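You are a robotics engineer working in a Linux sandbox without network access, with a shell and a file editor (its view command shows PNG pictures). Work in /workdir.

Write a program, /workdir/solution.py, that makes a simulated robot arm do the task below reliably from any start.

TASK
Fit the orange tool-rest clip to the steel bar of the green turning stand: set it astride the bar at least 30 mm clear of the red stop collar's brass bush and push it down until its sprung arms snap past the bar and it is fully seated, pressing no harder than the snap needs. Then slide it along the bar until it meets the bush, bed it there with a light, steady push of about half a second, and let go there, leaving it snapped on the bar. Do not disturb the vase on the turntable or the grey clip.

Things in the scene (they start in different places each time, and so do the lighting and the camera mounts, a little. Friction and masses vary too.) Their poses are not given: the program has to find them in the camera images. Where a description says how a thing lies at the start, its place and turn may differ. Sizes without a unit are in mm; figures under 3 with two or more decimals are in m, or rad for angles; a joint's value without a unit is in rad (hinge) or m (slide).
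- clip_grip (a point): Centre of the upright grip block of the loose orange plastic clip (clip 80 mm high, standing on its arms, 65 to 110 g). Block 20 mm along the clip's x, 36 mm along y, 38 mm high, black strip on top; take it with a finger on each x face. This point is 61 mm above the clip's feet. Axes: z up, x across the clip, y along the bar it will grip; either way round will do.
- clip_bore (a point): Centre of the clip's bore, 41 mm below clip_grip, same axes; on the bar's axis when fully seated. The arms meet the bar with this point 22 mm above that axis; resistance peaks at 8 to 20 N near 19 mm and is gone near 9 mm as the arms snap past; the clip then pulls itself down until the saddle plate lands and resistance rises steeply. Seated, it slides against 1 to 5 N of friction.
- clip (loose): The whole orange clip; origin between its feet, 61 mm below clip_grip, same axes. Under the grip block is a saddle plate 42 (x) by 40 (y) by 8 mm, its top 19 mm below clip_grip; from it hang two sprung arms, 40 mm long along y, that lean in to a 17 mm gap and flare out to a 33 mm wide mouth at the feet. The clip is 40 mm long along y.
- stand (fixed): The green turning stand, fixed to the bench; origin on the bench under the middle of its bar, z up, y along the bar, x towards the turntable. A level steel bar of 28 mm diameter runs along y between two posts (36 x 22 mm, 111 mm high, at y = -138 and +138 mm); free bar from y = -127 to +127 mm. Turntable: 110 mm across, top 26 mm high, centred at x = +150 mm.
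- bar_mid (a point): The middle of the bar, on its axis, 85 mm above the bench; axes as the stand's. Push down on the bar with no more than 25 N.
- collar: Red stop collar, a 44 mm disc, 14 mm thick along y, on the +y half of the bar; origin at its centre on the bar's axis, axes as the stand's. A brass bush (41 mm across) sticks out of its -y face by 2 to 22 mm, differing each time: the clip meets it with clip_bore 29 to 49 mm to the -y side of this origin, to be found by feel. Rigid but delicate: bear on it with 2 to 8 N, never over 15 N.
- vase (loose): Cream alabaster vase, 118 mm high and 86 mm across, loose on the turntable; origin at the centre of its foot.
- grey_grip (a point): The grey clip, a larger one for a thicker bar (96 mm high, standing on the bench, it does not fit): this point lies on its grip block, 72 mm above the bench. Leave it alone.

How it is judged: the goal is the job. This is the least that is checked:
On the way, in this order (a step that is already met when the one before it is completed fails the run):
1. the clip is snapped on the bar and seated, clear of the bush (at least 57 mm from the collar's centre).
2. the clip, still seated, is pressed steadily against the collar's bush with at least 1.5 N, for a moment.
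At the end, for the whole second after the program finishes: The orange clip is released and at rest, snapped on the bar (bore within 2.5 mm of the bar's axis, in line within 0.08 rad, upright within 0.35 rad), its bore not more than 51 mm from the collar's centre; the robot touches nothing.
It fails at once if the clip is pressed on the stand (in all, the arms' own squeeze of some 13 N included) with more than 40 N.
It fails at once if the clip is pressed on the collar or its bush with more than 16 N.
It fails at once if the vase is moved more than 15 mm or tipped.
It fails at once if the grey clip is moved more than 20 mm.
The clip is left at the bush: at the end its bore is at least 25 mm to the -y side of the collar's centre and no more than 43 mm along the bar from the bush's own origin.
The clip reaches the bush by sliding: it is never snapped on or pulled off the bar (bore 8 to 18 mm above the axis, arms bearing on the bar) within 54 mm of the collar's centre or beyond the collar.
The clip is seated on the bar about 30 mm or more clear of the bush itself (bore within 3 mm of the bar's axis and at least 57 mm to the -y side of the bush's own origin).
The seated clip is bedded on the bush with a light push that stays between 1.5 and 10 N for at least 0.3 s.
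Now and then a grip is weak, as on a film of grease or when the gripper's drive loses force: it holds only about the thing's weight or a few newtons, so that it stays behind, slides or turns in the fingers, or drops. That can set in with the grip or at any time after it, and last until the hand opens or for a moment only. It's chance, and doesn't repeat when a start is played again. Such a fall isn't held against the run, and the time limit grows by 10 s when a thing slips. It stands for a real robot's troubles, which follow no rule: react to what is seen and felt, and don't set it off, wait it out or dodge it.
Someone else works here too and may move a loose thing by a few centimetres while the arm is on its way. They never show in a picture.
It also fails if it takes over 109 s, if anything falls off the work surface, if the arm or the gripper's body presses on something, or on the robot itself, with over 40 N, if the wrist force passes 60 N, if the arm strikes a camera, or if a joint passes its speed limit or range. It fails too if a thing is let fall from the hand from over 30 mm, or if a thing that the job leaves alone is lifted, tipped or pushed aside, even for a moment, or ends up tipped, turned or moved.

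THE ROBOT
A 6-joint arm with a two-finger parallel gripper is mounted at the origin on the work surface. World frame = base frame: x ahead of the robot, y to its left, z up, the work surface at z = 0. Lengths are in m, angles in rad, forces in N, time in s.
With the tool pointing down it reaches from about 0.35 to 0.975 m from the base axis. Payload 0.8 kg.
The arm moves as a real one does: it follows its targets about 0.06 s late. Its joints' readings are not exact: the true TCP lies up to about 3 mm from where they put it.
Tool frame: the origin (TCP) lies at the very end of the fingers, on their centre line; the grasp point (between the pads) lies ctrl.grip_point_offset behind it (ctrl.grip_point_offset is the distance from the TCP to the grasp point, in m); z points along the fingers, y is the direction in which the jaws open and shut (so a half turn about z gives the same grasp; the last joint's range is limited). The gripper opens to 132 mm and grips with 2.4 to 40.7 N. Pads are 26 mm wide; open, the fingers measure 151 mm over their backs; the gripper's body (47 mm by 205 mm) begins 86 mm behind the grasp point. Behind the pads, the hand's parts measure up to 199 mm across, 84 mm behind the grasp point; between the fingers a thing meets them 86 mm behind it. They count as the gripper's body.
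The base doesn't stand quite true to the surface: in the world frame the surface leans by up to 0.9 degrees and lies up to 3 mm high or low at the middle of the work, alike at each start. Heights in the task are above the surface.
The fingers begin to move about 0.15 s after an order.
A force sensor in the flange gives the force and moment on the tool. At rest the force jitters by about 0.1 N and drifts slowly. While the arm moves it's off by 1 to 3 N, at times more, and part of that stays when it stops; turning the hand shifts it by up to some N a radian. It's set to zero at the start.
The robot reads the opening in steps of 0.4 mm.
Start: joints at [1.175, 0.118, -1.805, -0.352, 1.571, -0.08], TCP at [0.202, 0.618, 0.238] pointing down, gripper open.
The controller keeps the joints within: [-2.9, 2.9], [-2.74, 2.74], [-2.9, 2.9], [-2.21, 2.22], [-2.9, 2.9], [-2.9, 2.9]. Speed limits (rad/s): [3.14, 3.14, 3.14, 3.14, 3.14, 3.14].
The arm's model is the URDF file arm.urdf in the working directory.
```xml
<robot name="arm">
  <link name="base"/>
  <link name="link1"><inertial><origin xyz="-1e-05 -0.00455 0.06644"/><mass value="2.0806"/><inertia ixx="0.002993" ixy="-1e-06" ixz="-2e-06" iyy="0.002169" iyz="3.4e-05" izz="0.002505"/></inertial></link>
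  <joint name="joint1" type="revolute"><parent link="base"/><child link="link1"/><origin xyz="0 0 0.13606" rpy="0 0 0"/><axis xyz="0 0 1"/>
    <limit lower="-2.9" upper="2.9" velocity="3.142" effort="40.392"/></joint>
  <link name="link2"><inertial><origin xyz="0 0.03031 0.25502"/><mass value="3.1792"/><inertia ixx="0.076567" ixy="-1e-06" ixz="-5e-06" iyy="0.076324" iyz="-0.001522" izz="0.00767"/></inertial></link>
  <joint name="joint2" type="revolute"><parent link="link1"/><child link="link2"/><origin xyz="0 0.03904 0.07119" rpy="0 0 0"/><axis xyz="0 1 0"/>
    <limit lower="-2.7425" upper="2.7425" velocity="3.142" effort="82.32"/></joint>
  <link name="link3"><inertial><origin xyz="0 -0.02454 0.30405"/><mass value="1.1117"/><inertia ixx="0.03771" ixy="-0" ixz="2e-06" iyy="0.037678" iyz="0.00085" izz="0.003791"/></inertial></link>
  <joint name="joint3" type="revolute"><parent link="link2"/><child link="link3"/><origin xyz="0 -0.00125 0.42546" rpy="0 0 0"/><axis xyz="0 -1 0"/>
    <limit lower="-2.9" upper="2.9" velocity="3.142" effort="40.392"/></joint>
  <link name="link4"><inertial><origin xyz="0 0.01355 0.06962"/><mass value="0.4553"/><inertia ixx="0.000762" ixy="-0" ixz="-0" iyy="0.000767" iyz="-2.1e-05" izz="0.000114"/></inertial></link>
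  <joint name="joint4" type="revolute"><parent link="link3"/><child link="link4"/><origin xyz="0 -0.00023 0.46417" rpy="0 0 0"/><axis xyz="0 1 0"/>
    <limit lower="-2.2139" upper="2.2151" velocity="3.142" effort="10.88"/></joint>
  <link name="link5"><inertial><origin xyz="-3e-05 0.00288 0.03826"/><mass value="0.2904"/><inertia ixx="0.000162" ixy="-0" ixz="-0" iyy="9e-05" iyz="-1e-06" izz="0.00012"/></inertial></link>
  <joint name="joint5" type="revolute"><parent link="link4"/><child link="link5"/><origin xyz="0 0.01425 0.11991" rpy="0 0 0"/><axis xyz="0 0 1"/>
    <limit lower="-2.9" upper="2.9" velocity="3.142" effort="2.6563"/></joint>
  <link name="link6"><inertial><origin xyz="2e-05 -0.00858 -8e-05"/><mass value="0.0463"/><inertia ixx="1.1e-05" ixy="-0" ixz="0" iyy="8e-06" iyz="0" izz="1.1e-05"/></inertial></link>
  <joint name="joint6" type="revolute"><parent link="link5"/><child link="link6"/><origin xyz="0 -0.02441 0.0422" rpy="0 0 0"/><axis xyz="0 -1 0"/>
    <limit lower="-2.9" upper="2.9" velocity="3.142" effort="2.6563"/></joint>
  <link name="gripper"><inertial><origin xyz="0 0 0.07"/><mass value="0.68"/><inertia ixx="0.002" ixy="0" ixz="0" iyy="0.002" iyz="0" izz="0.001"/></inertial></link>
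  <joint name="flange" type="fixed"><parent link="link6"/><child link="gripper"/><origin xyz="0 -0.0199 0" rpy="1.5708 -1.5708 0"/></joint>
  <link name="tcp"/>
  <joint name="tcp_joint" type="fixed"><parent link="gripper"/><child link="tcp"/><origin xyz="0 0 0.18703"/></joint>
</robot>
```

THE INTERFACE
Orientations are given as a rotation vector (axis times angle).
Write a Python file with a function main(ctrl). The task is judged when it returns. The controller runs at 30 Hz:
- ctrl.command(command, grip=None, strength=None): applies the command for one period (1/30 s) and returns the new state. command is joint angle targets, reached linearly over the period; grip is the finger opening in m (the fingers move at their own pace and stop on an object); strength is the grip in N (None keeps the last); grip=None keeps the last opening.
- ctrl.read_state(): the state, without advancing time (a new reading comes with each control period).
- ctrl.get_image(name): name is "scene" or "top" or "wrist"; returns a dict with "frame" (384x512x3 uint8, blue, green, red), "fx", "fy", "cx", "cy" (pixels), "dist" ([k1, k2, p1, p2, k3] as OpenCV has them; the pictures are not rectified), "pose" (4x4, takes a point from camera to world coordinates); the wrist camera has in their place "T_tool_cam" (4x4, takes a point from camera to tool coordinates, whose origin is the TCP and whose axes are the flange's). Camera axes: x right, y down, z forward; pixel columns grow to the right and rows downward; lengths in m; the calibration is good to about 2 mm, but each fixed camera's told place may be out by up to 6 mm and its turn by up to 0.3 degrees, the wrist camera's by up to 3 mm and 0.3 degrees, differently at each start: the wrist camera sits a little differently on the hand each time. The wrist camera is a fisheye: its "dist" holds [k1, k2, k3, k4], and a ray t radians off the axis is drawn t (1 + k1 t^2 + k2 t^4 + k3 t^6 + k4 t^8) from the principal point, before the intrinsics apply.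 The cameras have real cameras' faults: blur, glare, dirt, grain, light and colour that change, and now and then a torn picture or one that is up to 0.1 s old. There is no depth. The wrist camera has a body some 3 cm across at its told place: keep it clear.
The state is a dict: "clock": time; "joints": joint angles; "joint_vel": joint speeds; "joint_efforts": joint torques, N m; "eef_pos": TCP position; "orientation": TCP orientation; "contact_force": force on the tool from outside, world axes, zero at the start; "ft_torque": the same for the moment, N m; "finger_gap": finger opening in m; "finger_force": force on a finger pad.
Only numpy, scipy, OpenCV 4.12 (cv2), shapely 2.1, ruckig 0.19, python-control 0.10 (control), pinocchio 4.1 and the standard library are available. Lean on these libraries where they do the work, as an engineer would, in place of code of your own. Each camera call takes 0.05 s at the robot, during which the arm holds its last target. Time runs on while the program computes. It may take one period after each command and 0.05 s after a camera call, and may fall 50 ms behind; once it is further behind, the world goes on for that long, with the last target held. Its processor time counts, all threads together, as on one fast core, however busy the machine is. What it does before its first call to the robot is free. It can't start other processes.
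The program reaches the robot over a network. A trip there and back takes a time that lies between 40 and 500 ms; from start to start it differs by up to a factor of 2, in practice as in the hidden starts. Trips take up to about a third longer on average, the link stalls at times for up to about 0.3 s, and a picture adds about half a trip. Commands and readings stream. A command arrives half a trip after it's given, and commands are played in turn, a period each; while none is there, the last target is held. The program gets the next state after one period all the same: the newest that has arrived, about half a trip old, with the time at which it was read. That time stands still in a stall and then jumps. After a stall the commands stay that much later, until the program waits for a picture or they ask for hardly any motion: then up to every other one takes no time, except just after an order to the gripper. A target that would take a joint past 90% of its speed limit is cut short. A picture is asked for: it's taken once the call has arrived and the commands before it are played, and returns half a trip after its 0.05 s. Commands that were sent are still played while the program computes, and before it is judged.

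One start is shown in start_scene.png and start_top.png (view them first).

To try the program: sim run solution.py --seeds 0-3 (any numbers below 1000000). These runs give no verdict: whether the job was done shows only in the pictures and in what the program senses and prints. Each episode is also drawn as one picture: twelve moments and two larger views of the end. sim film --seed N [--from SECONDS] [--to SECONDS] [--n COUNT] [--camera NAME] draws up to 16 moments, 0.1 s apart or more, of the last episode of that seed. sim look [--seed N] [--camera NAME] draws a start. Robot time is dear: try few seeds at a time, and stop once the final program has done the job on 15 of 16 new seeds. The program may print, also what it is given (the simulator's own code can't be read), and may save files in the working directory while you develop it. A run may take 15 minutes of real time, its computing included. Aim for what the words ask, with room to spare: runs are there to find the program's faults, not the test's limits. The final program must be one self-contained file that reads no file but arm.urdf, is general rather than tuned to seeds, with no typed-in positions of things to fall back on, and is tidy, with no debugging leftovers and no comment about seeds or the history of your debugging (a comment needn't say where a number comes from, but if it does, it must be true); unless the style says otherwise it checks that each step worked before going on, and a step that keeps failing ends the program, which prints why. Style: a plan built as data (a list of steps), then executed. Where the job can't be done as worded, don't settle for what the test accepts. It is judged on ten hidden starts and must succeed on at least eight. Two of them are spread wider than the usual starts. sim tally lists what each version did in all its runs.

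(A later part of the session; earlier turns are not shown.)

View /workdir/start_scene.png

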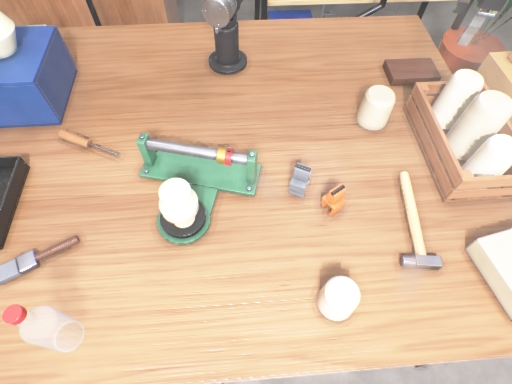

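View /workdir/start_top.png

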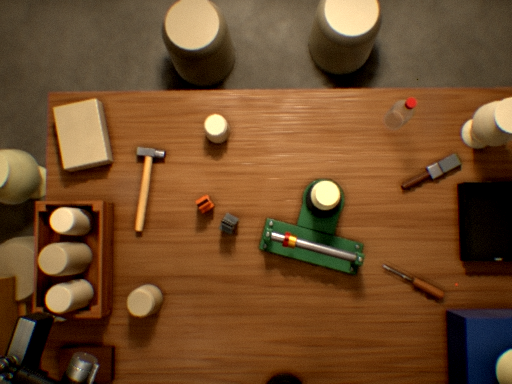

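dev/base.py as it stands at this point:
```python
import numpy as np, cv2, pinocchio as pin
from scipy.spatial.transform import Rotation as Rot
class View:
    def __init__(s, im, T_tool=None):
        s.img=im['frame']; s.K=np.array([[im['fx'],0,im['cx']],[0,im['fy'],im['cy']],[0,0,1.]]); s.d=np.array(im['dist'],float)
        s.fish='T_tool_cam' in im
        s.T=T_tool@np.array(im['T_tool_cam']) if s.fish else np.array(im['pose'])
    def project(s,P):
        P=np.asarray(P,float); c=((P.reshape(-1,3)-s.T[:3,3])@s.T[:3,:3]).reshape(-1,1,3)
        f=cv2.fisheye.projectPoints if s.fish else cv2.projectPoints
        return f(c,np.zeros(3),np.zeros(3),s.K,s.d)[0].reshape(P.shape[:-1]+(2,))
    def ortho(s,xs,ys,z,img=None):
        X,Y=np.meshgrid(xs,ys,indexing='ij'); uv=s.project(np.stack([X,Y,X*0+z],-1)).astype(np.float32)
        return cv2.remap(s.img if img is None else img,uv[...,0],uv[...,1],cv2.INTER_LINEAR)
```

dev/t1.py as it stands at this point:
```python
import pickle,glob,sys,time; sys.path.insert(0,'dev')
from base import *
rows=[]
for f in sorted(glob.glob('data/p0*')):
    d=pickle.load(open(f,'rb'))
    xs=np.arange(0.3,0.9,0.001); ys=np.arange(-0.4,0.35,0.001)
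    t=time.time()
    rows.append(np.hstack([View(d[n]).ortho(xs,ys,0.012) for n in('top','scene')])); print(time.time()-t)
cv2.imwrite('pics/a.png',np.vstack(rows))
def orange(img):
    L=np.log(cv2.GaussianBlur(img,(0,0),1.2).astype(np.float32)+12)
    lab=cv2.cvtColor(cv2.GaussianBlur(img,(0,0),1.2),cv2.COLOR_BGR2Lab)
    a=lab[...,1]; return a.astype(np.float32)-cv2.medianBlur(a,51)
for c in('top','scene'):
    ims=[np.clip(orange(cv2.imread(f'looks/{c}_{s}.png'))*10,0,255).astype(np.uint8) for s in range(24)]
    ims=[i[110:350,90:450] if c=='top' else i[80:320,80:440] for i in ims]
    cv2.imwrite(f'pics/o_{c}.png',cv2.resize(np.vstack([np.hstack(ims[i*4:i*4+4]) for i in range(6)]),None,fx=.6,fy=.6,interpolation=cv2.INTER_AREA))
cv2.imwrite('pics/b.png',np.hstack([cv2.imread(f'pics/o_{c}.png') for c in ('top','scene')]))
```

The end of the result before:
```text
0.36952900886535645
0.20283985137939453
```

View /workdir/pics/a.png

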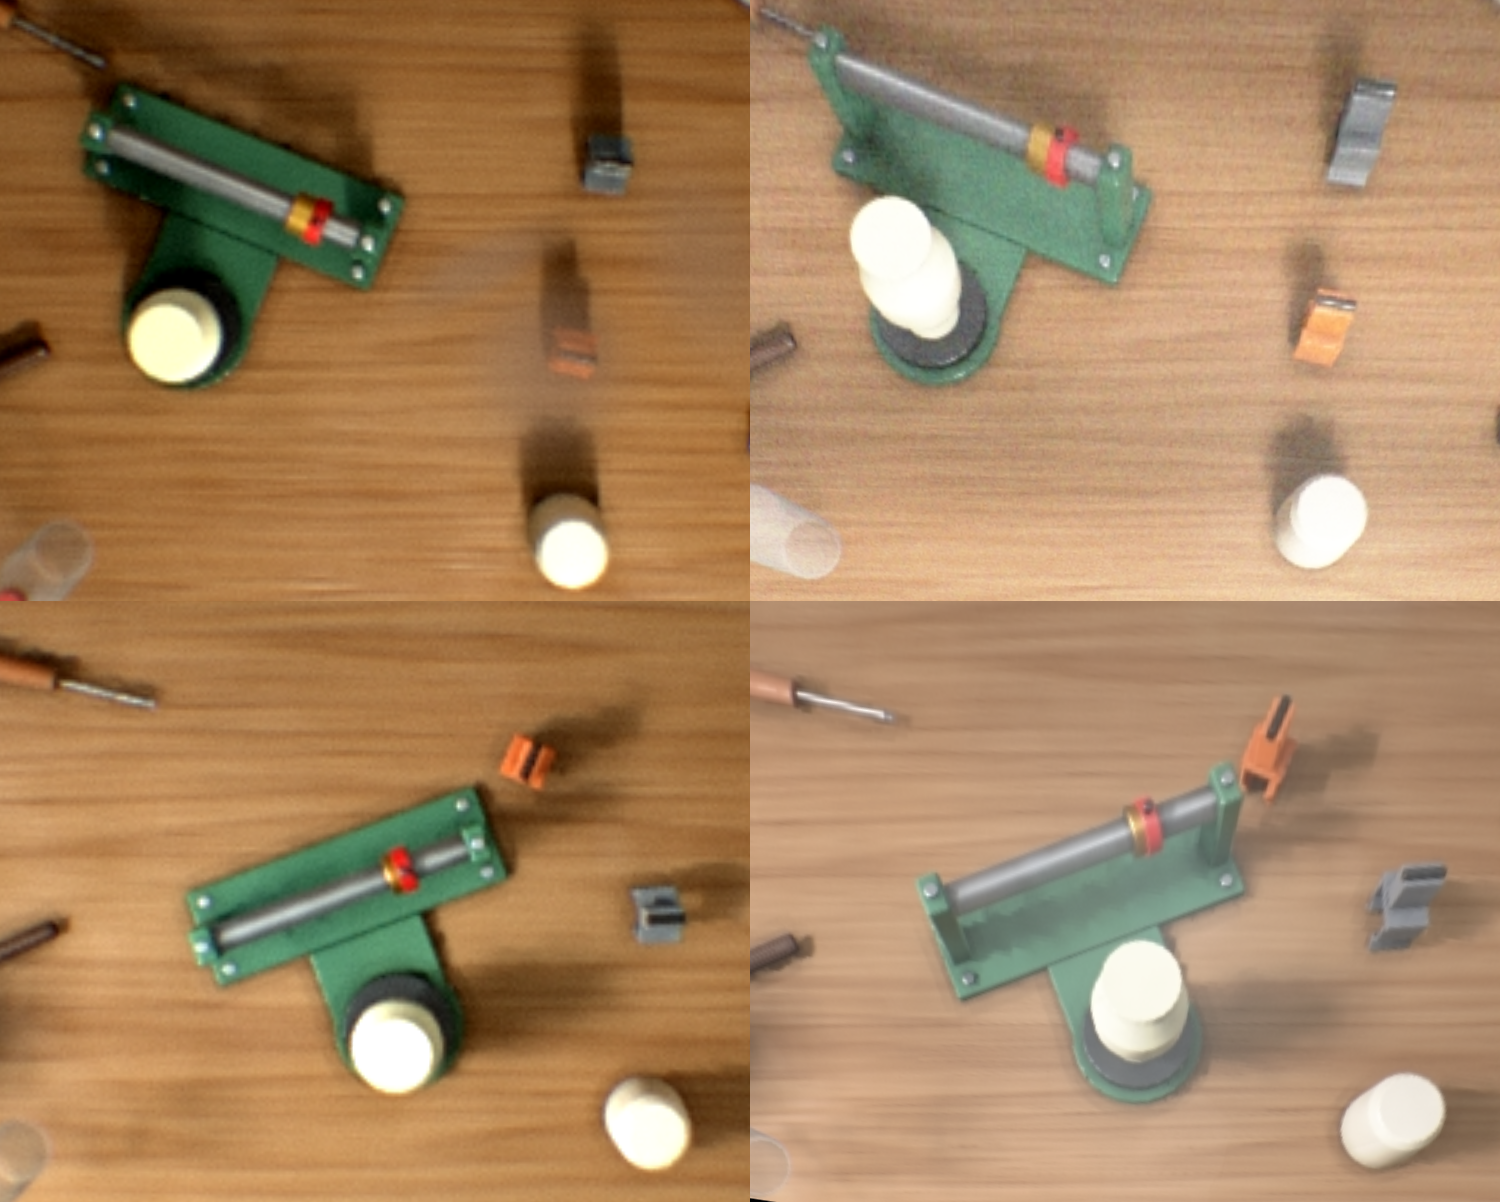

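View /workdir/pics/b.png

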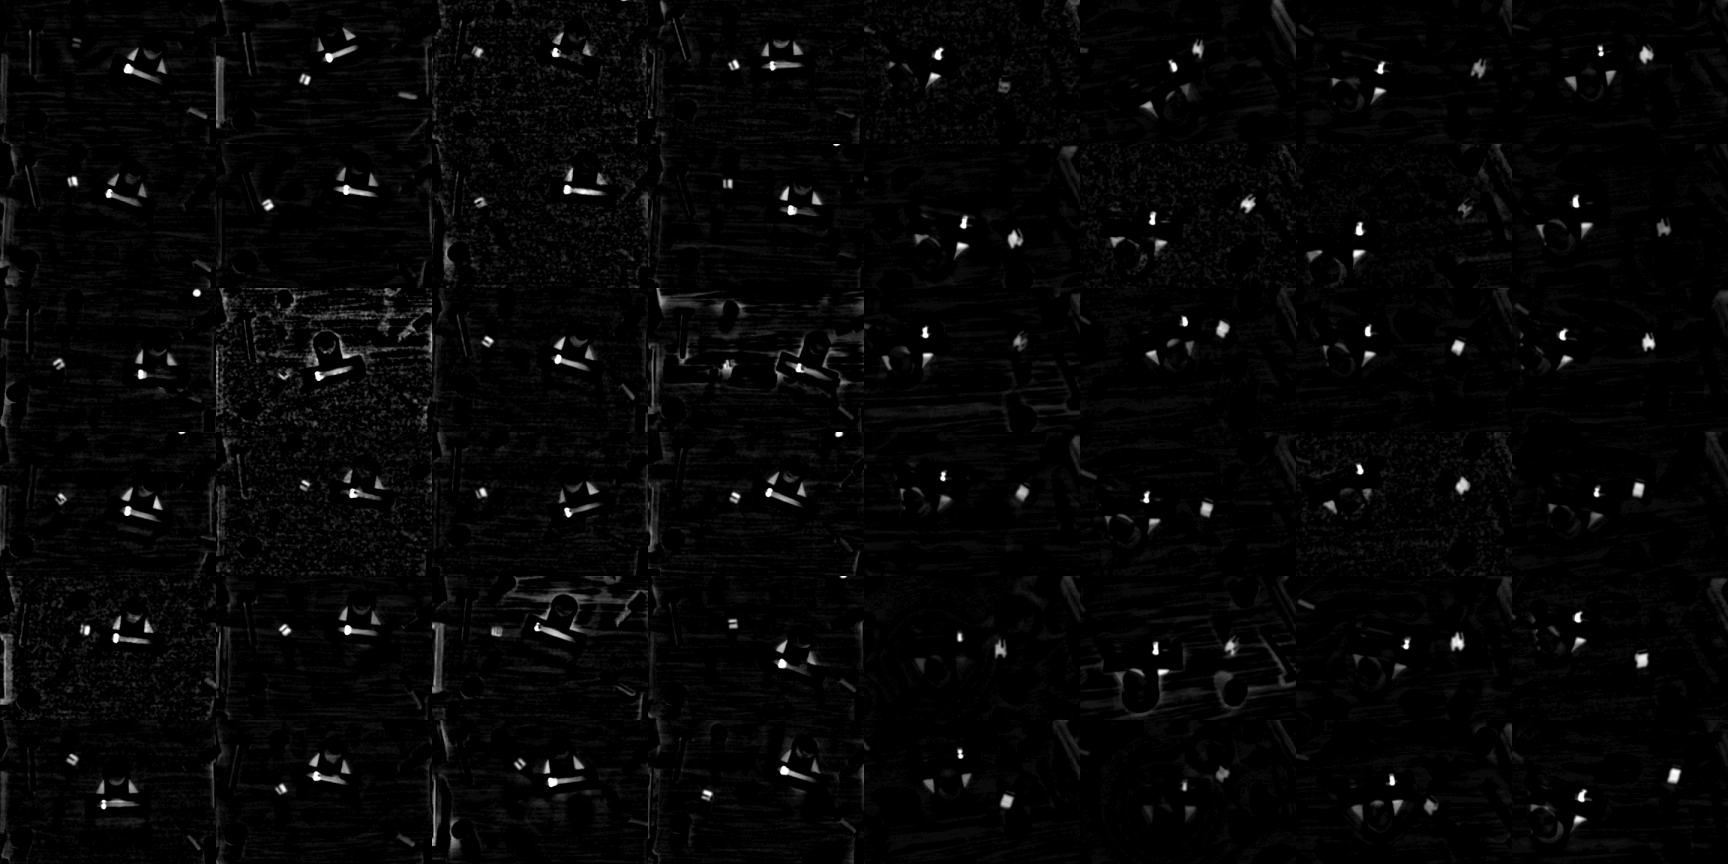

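```bash
cd /workdir; cat >> dev/base.py <<'E'
CELL=0.003
XS=np.arange(0.15,1.0,CELL); YS=np.arange(-0.6,0.6,CELL)
def lab(img,s=1.0): return cv2.cvtColor(cv2.GaussianBlur(img,(0,0),s).astype(np.float32)/255,cv2.COLOR_BGR2Lab)
def blob(m,cell=CELL):
    core=cv2.GaussianBlur(m,(0,0),0.010/cell); sm=cv2.GaussianBlur(m,(0,0),0.007/cell)
    r=0.058/cell
    ring=np.sort([np.roll(sm,(int(round(r*np.cos(a))),int(round(r*np.sin(a)))),(0,1)) for a in np.arange(16)*np.pi/8],0)
    return core-ring[-2]
def rough(views):
    L=[v.ortho(XS,YS,0.01,lab(v.img)) for v in views]
    g=np.mean([np.clip(-l[...,1]/6,-1,1) for l in L],0).astype(np.float32)
    n=75; u=np.arange(-n,n+1)*CELL; X,Y=np.meshgrid(u,u,indexing='ij'); best=(-9,)
    gp=cv2.copyMakeBorder(g,n,n,n,n,cv2.BORDER_CONSTANT,value=-1)
    for a in np.radians(np.arange(-180,180,4)):
        x=X*np.cos(a)+Y*np.sin(a); y=-X*np.sin(a)+Y*np.cos(a)
        sh=lambda m:((abs(x)<.05+m)&(abs(y)<.155+m))|((x>0)&(x<.15)&(abs(y)<.06+m))|(np.hypot(x-.15,y)<.063+m)
        i=sh(0)&(np.hypot(x-.15,y)>.055); o=sh(.02)&~sh(0)
        t=(i/i.sum()-o/o.sum()).astype(np.float32)
        _,m,_,(j,k)=cv2.minMaxLoc(cv2.matchTemplate(gp,t,cv2.TM_CCORR))
        best=max(best,(m,XS[k],YS[j],a))
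    L=[v.ortho(XS,YS,0.04,lab(v.img)) for v in views]
    B=[blob(l[...,1]+0.3*l[...,2]) for l in L]
    sc=np.sum(np.sqrt(np.maximum(B,0)),0)
    X,Y=np.meshgrid(XS-best[1],YS-best[2],indexing='ij');a=best[3]
    x=X*np.cos(a)+Y*np.sin(a); y=-X*np.sin(a)+Y*np.cos(a)
    sc[(abs(x)<.07)&(abs(y)<.16)]=0
    c=[]
    for _ in range(3):
        k,j=np.unravel_index(sc.argmax(),sc.shape); c.append((XS[k],YS[j],sc[k,j],B[0][k,j],B[1][k,j])); cv2.circle(sc,(int(j),int(k)),15,0,-1)
    return best,np.array(c)
class Arm:
    def __init__(s,ctrl):
        s.m=pin.buildModelFromUrdf('arm.urdf'); s.dd=s.m.createData(); s.f=s.m.getFrameId('tcp'); s.c=ctrl
        s.s=ctrl.read_state(); s.q=np.array(s.s['joints']); s.log=[]; s.pics=[]
        T=s.fk(s.q); s.p=np.r_[T[:3,3],s.q[0]-s.q[5]]; s.first=True
    def fk(s,q):
        pin.framesForwardKinematics(s.m,s.dd,q); return s.dd.oMf[s.f].homogeneous.copy()
    def ik(s,p,q):
        R=Rot.from_euler('z',p[3]).as_matrix()@np.diag([1,-1,-1.]); q=q.copy()
        for _ in range(20):
            T=s.fk(q); e=np.r_[p[:3]-T[:3,3],pin.log3(R@T[:3,:3].T)]
            if np.abs(e).max()<1e-7: break
            q+=np.linalg.solve(pin.computeFrameJacobian(s.m,s.dd,q,s.f,pin.LOCAL_WORLD_ALIGNED),e)
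        return q
    def step(s,p=None,tag='',**k):
        if p is not None: s.p=np.array(p); s.q=s.q+np.clip(s.ik(s.p,s.q)-s.q,-.07,.07)
        s.s=s.c.command(s.q,**k); s.log.append(dict(s.s,cmd=s.p.copy(),qc=s.q.copy(),tag=tag)); return s.s
    def move(s,p,v=.25,w=1.,tag=''):
        p=np.array(p);a=s.p.copy(); n=int(30*max(.5,1.875*np.linalg.norm(p[:3]-a[:3])/v/1.5,1.875*abs(p[3]-a[3])/w/1.5))
        for t in np.arange(1,n+1)/n: s.step(a+(p-a)*t**3*(10-15*t+6*t*t),tag)
    def wait(s,t,tag='wait',**k):
        for _ in range(int(t*30)): s.step(tag=tag,**k)
    def pic(s,n='wrist',tag=''):
        im=s.c.get_image(n); st=s.step(tag='pic'); s.pics.append((tag or n,im,s.fk(np.array(st['joints'])),st)); return View(im,s.pics[-1][2])
E
cat > dev/t2.py <<'E'
import pickle,glob,sys,time; sys.path.insert(0,'dev')
from base import *
np.set_printoptions(precision=3,suppress=True,linewidth=200)
for f in sorted(glob.glob('data/p0*')):
    d=pickle.load(open(f,'rb')); t=time.process_time()
    print(rough([View(d[n]) for n in('top','scene')]),time.process_time()-t)
E
python3 dev/t2.py
cat dev/base.py > dev/probe1.py; cat >> dev/probe1.py <<'E'
import pickle
def main(ctrl):
    cv2.setNumThreads(1)
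    A=Arm(ctrl); vs=[A.pic('top'),A.pic('scene')]
    st,c=rough(vs); print(st,c)
    cx,cy=c[0,:2]
    A.move([*A.p[:2],.28,A.p[3]])
    A.move([cx,cy,.25,.8]); A.wait(.3); A.pic(tag='clip')
    for yaw,z,back in((.8,.16,.03),(.8,.10,0.0),(2.0,.11,0.02)):
        A.move([cx-back*np.cos(yaw),cy-back*np.sin(yaw),z,yaw]); A.wait(.4); A.pic(tag='clip')
    yaw=st[3]+np.pi/2; ey=np.array([np.cos(yaw),np.sin(yaw)]); ex=np.array([ey[1],-ey[0]]); o=np.array(st[1:3])
    A.move([*A.p[:2],.2,yaw])
    for x,y,z in((0,0,.2),(-.1,-.06,.16),(0,-.06,.16)):
        A.move([*(o+x*ex+y*ey),z,yaw]); A.wait(.4); A.pic(tag='stand')
    A.wait(1.5,grip=.02); A.pic(tag='stand')
    name='/workdir/data/p1_%03d_%03d.pkl'%(cx*1000,cy*1000); print(name)
    pickle.dump(dict(pics=A.pics,log=A.log,st=st,c=c),open(name,'wb'))
E
```

```text
((1.3860812187194824, np.float64(0.4860000000000003), np.float64(-0.15599999999999958), np.float64(-0.4188790204786391)), array([[ 0.804, -0.438,  5.906, -3.61 , 34.876],
       [ 0.9  , -0.387,  5.095, 25.959, -0.747],
       [ 0.588,  0.573,  4.301,  4.474,  4.778]])) 1.0748902299999998
((1.2509151697158813, np.float64(0.5880000000000004), np.float64(-0.056999999999999496), np.float64(0.3490658503988659)), array([[ 0.465,  0.111,  8.348, 18.105, 16.749],
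       [ 0.9  , -0.435,  5.215, 27.192, -8.991],
       [ 0.534,  0.558,  3.735,  6.241,  1.529]])) 0.7998446169999998
```

```bash
cd /workdir; cat > dev/t2b.py <<'E'
import pickle,glob,sys,time; sys.path.insert(0,'dev')
from base import *
import matplotlib; matplotlib.use('Agg'); import matplotlib.pyplot as plt
d=pickle.load(open('data/p0_17421.pkl','rb'))
f,ax=plt.subplots(3,2,figsize=(16,14))
for i,n in enumerate(('top','scene')):
    v=View(d[n]); l=v.ortho(XS,YS,.04,lab(v.img))
    ax[0,i].imshow(l[...,1],vmin=0,vmax=40);ax[1,i].imshow(l[...,2],vmin=0,vmax=60); ax[2,i].imshow(blob(l[...,1]+.3*l[...,2]),vmin=-3,vmax=12)
plt.tight_layout();plt.savefig('pics/a.png',dpi=80)
E
python3 dev/t2b.py
```

View /workdir/pics/a.png

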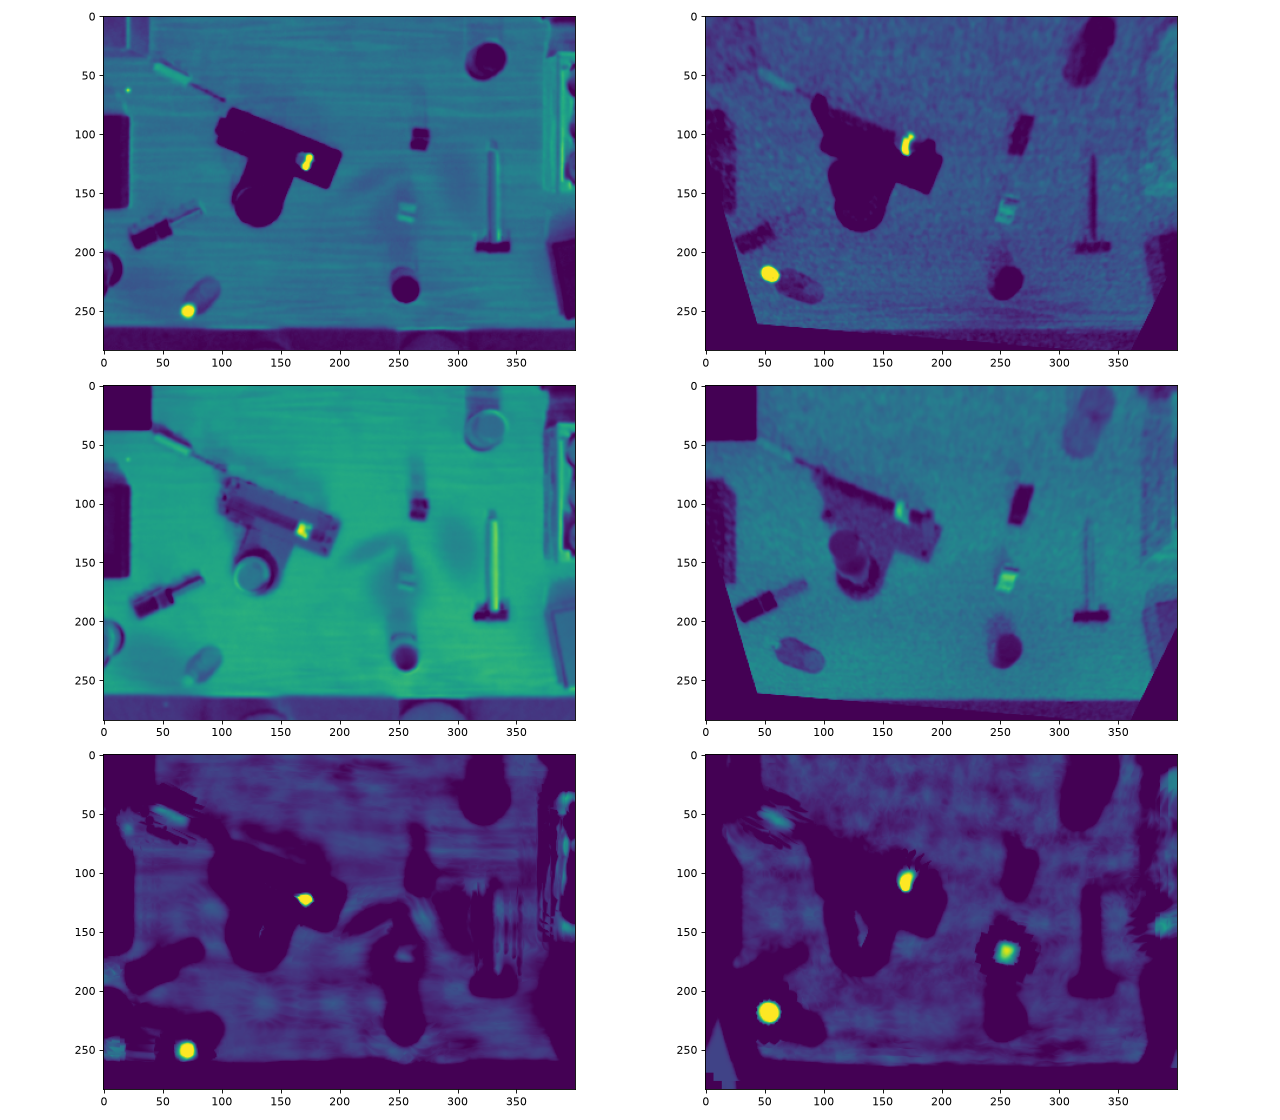

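```bash
cd /workdir; sed -i 's/    c=\[\]$/    sc[:,(YS<0)|(YS>.45)]=0; c=[]/' dev/base.py dev/probe1.py; sim run dev/probe1.py --seeds 0-2
```

```text
seed 0: ran (21.29 s, 0.55 s of it while the program computed)
  peaks (forces smoothed over 0.04 s; joint_speed as a share of its limit): {'wrist_N': 2.72, 'joint_speed': 0.5}
  printed:
    (1.3937156200408936, np.float64(0.4860000000000003), np.float64(-0.15599999999999958), np.float64(-0.4188790204786391)) [[ 0.66        0.162       4.3080616   0.74056244 11.88527298]
     [ 0.567       0.219       2.30836701  2.03372192  0.77841949]
     [ 0.546       0.438       1.69498658  0.6353569   0.80621338]]
    /workdir/data/p1_660_162.pkl
seed 1: stopped at 12.77 s: joint 5 passed its speed limit (12.77 s, 0.49 s of it while the program computed)
  peaks (forces smoothed over 0.04 s; joint_speed as a share of its limit): {'wrist_N': 58.6, 'joint_speed': 1.37}
  printed:
    (1.2498126029968262, np.float64(0.5880000000000004), np.float64(-0.056999999999999496), np.float64(0.3490658503988659)) [[ 0.465       0.111       8.32103729 18.0235424  16.61070633]
     [ 0.663       0.363       1.07589531  1.15755081 -1.32136154]
     [ 0.213       0.291       1.04404259  1.09002495 -0.97725391]]
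seed 2: ran (21.9 s, 0.51 s of it while the program computed)
  peaks (forces smoothed over 0.04 s; joint_speed as a share of its limit): {'wrist_N': 2.83, 'joint_speed': 0.5}; upsets: ['clip was moved 19 mm at 6.1 s']
  printed:
    (1.3674211502075195, np.float64(0.5760000000000004), np.float64(-0.12599999999999956), np.float64(-0.3490658503988659)) [[ 0.6         0.327       7.80141735 14.89624786 15.53819466]
     [ 0.762       0.288       1.80732369  1.25344276  0.47300148]
     [ 0.849       0.12        1.74687922  0.75300789  0.77285004]]
    /workdir/data/p1_600_327.pkl
seed 0 drawn, picture: /workdir/pics/film_5_0.png
seed 1 drawn, picture: /workdir/pics/film_5_1.png
seed 2 drawn, picture: /workdir/pics/film_5_2.png
3 run
```

View /workdir/pics/film_5_1.png

```bash
cd /workdir; cat > dev/t3.py <<'E'
import pickle,glob,sys,time; sys.path.insert(0,'dev')
from base import *
for k,f in enumerate(sorted(glob.glob('data/p1*'))):
    d=pickle.load(open(f,'rb')); ims=[p[1]['frame'] for p in d['pics'][1:]]
    cv2.imwrite(f'pics/w{k}.png',np.vstack([np.hstack(ims[i*3:i*3+3]) for i in range(3)]))
import matplotlib; matplotlib.use('Agg'); import matplotlib.pyplot as plt
L=d['log'];t=np.array([l['clock'] for l in L]);g=lambda k:np.array([l[k] for l in L])
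f,ax=plt.subplots(5,1,figsize=(16,14),sharex=True)
ax[0].plot(t,(g('eef_pos')-g('cmd')[:,:3])*1e3);ax[0].set_ylim(-5,5);ax[1].plot(t,g('joints')-g('qc'));ax[1].set_ylim(-.01,.01);ax[2].plot(t,g('contact_force'));ax[3].plot(t,g('ft_torque'));ax[4].plot(t,g('finger_gap'))
for a in ax:
    a.grid()
    for p in d['pics']:a.axvline(p[3]['clock'],c='k',lw=.5)
plt.tight_layout();plt.savefig('pics/a.png',dpi=80)
E
python3 dev/t3.py
```

View /workdir/pics/w0.png

View /workdir/pics/w1.png

View /workdir/pics/a.png

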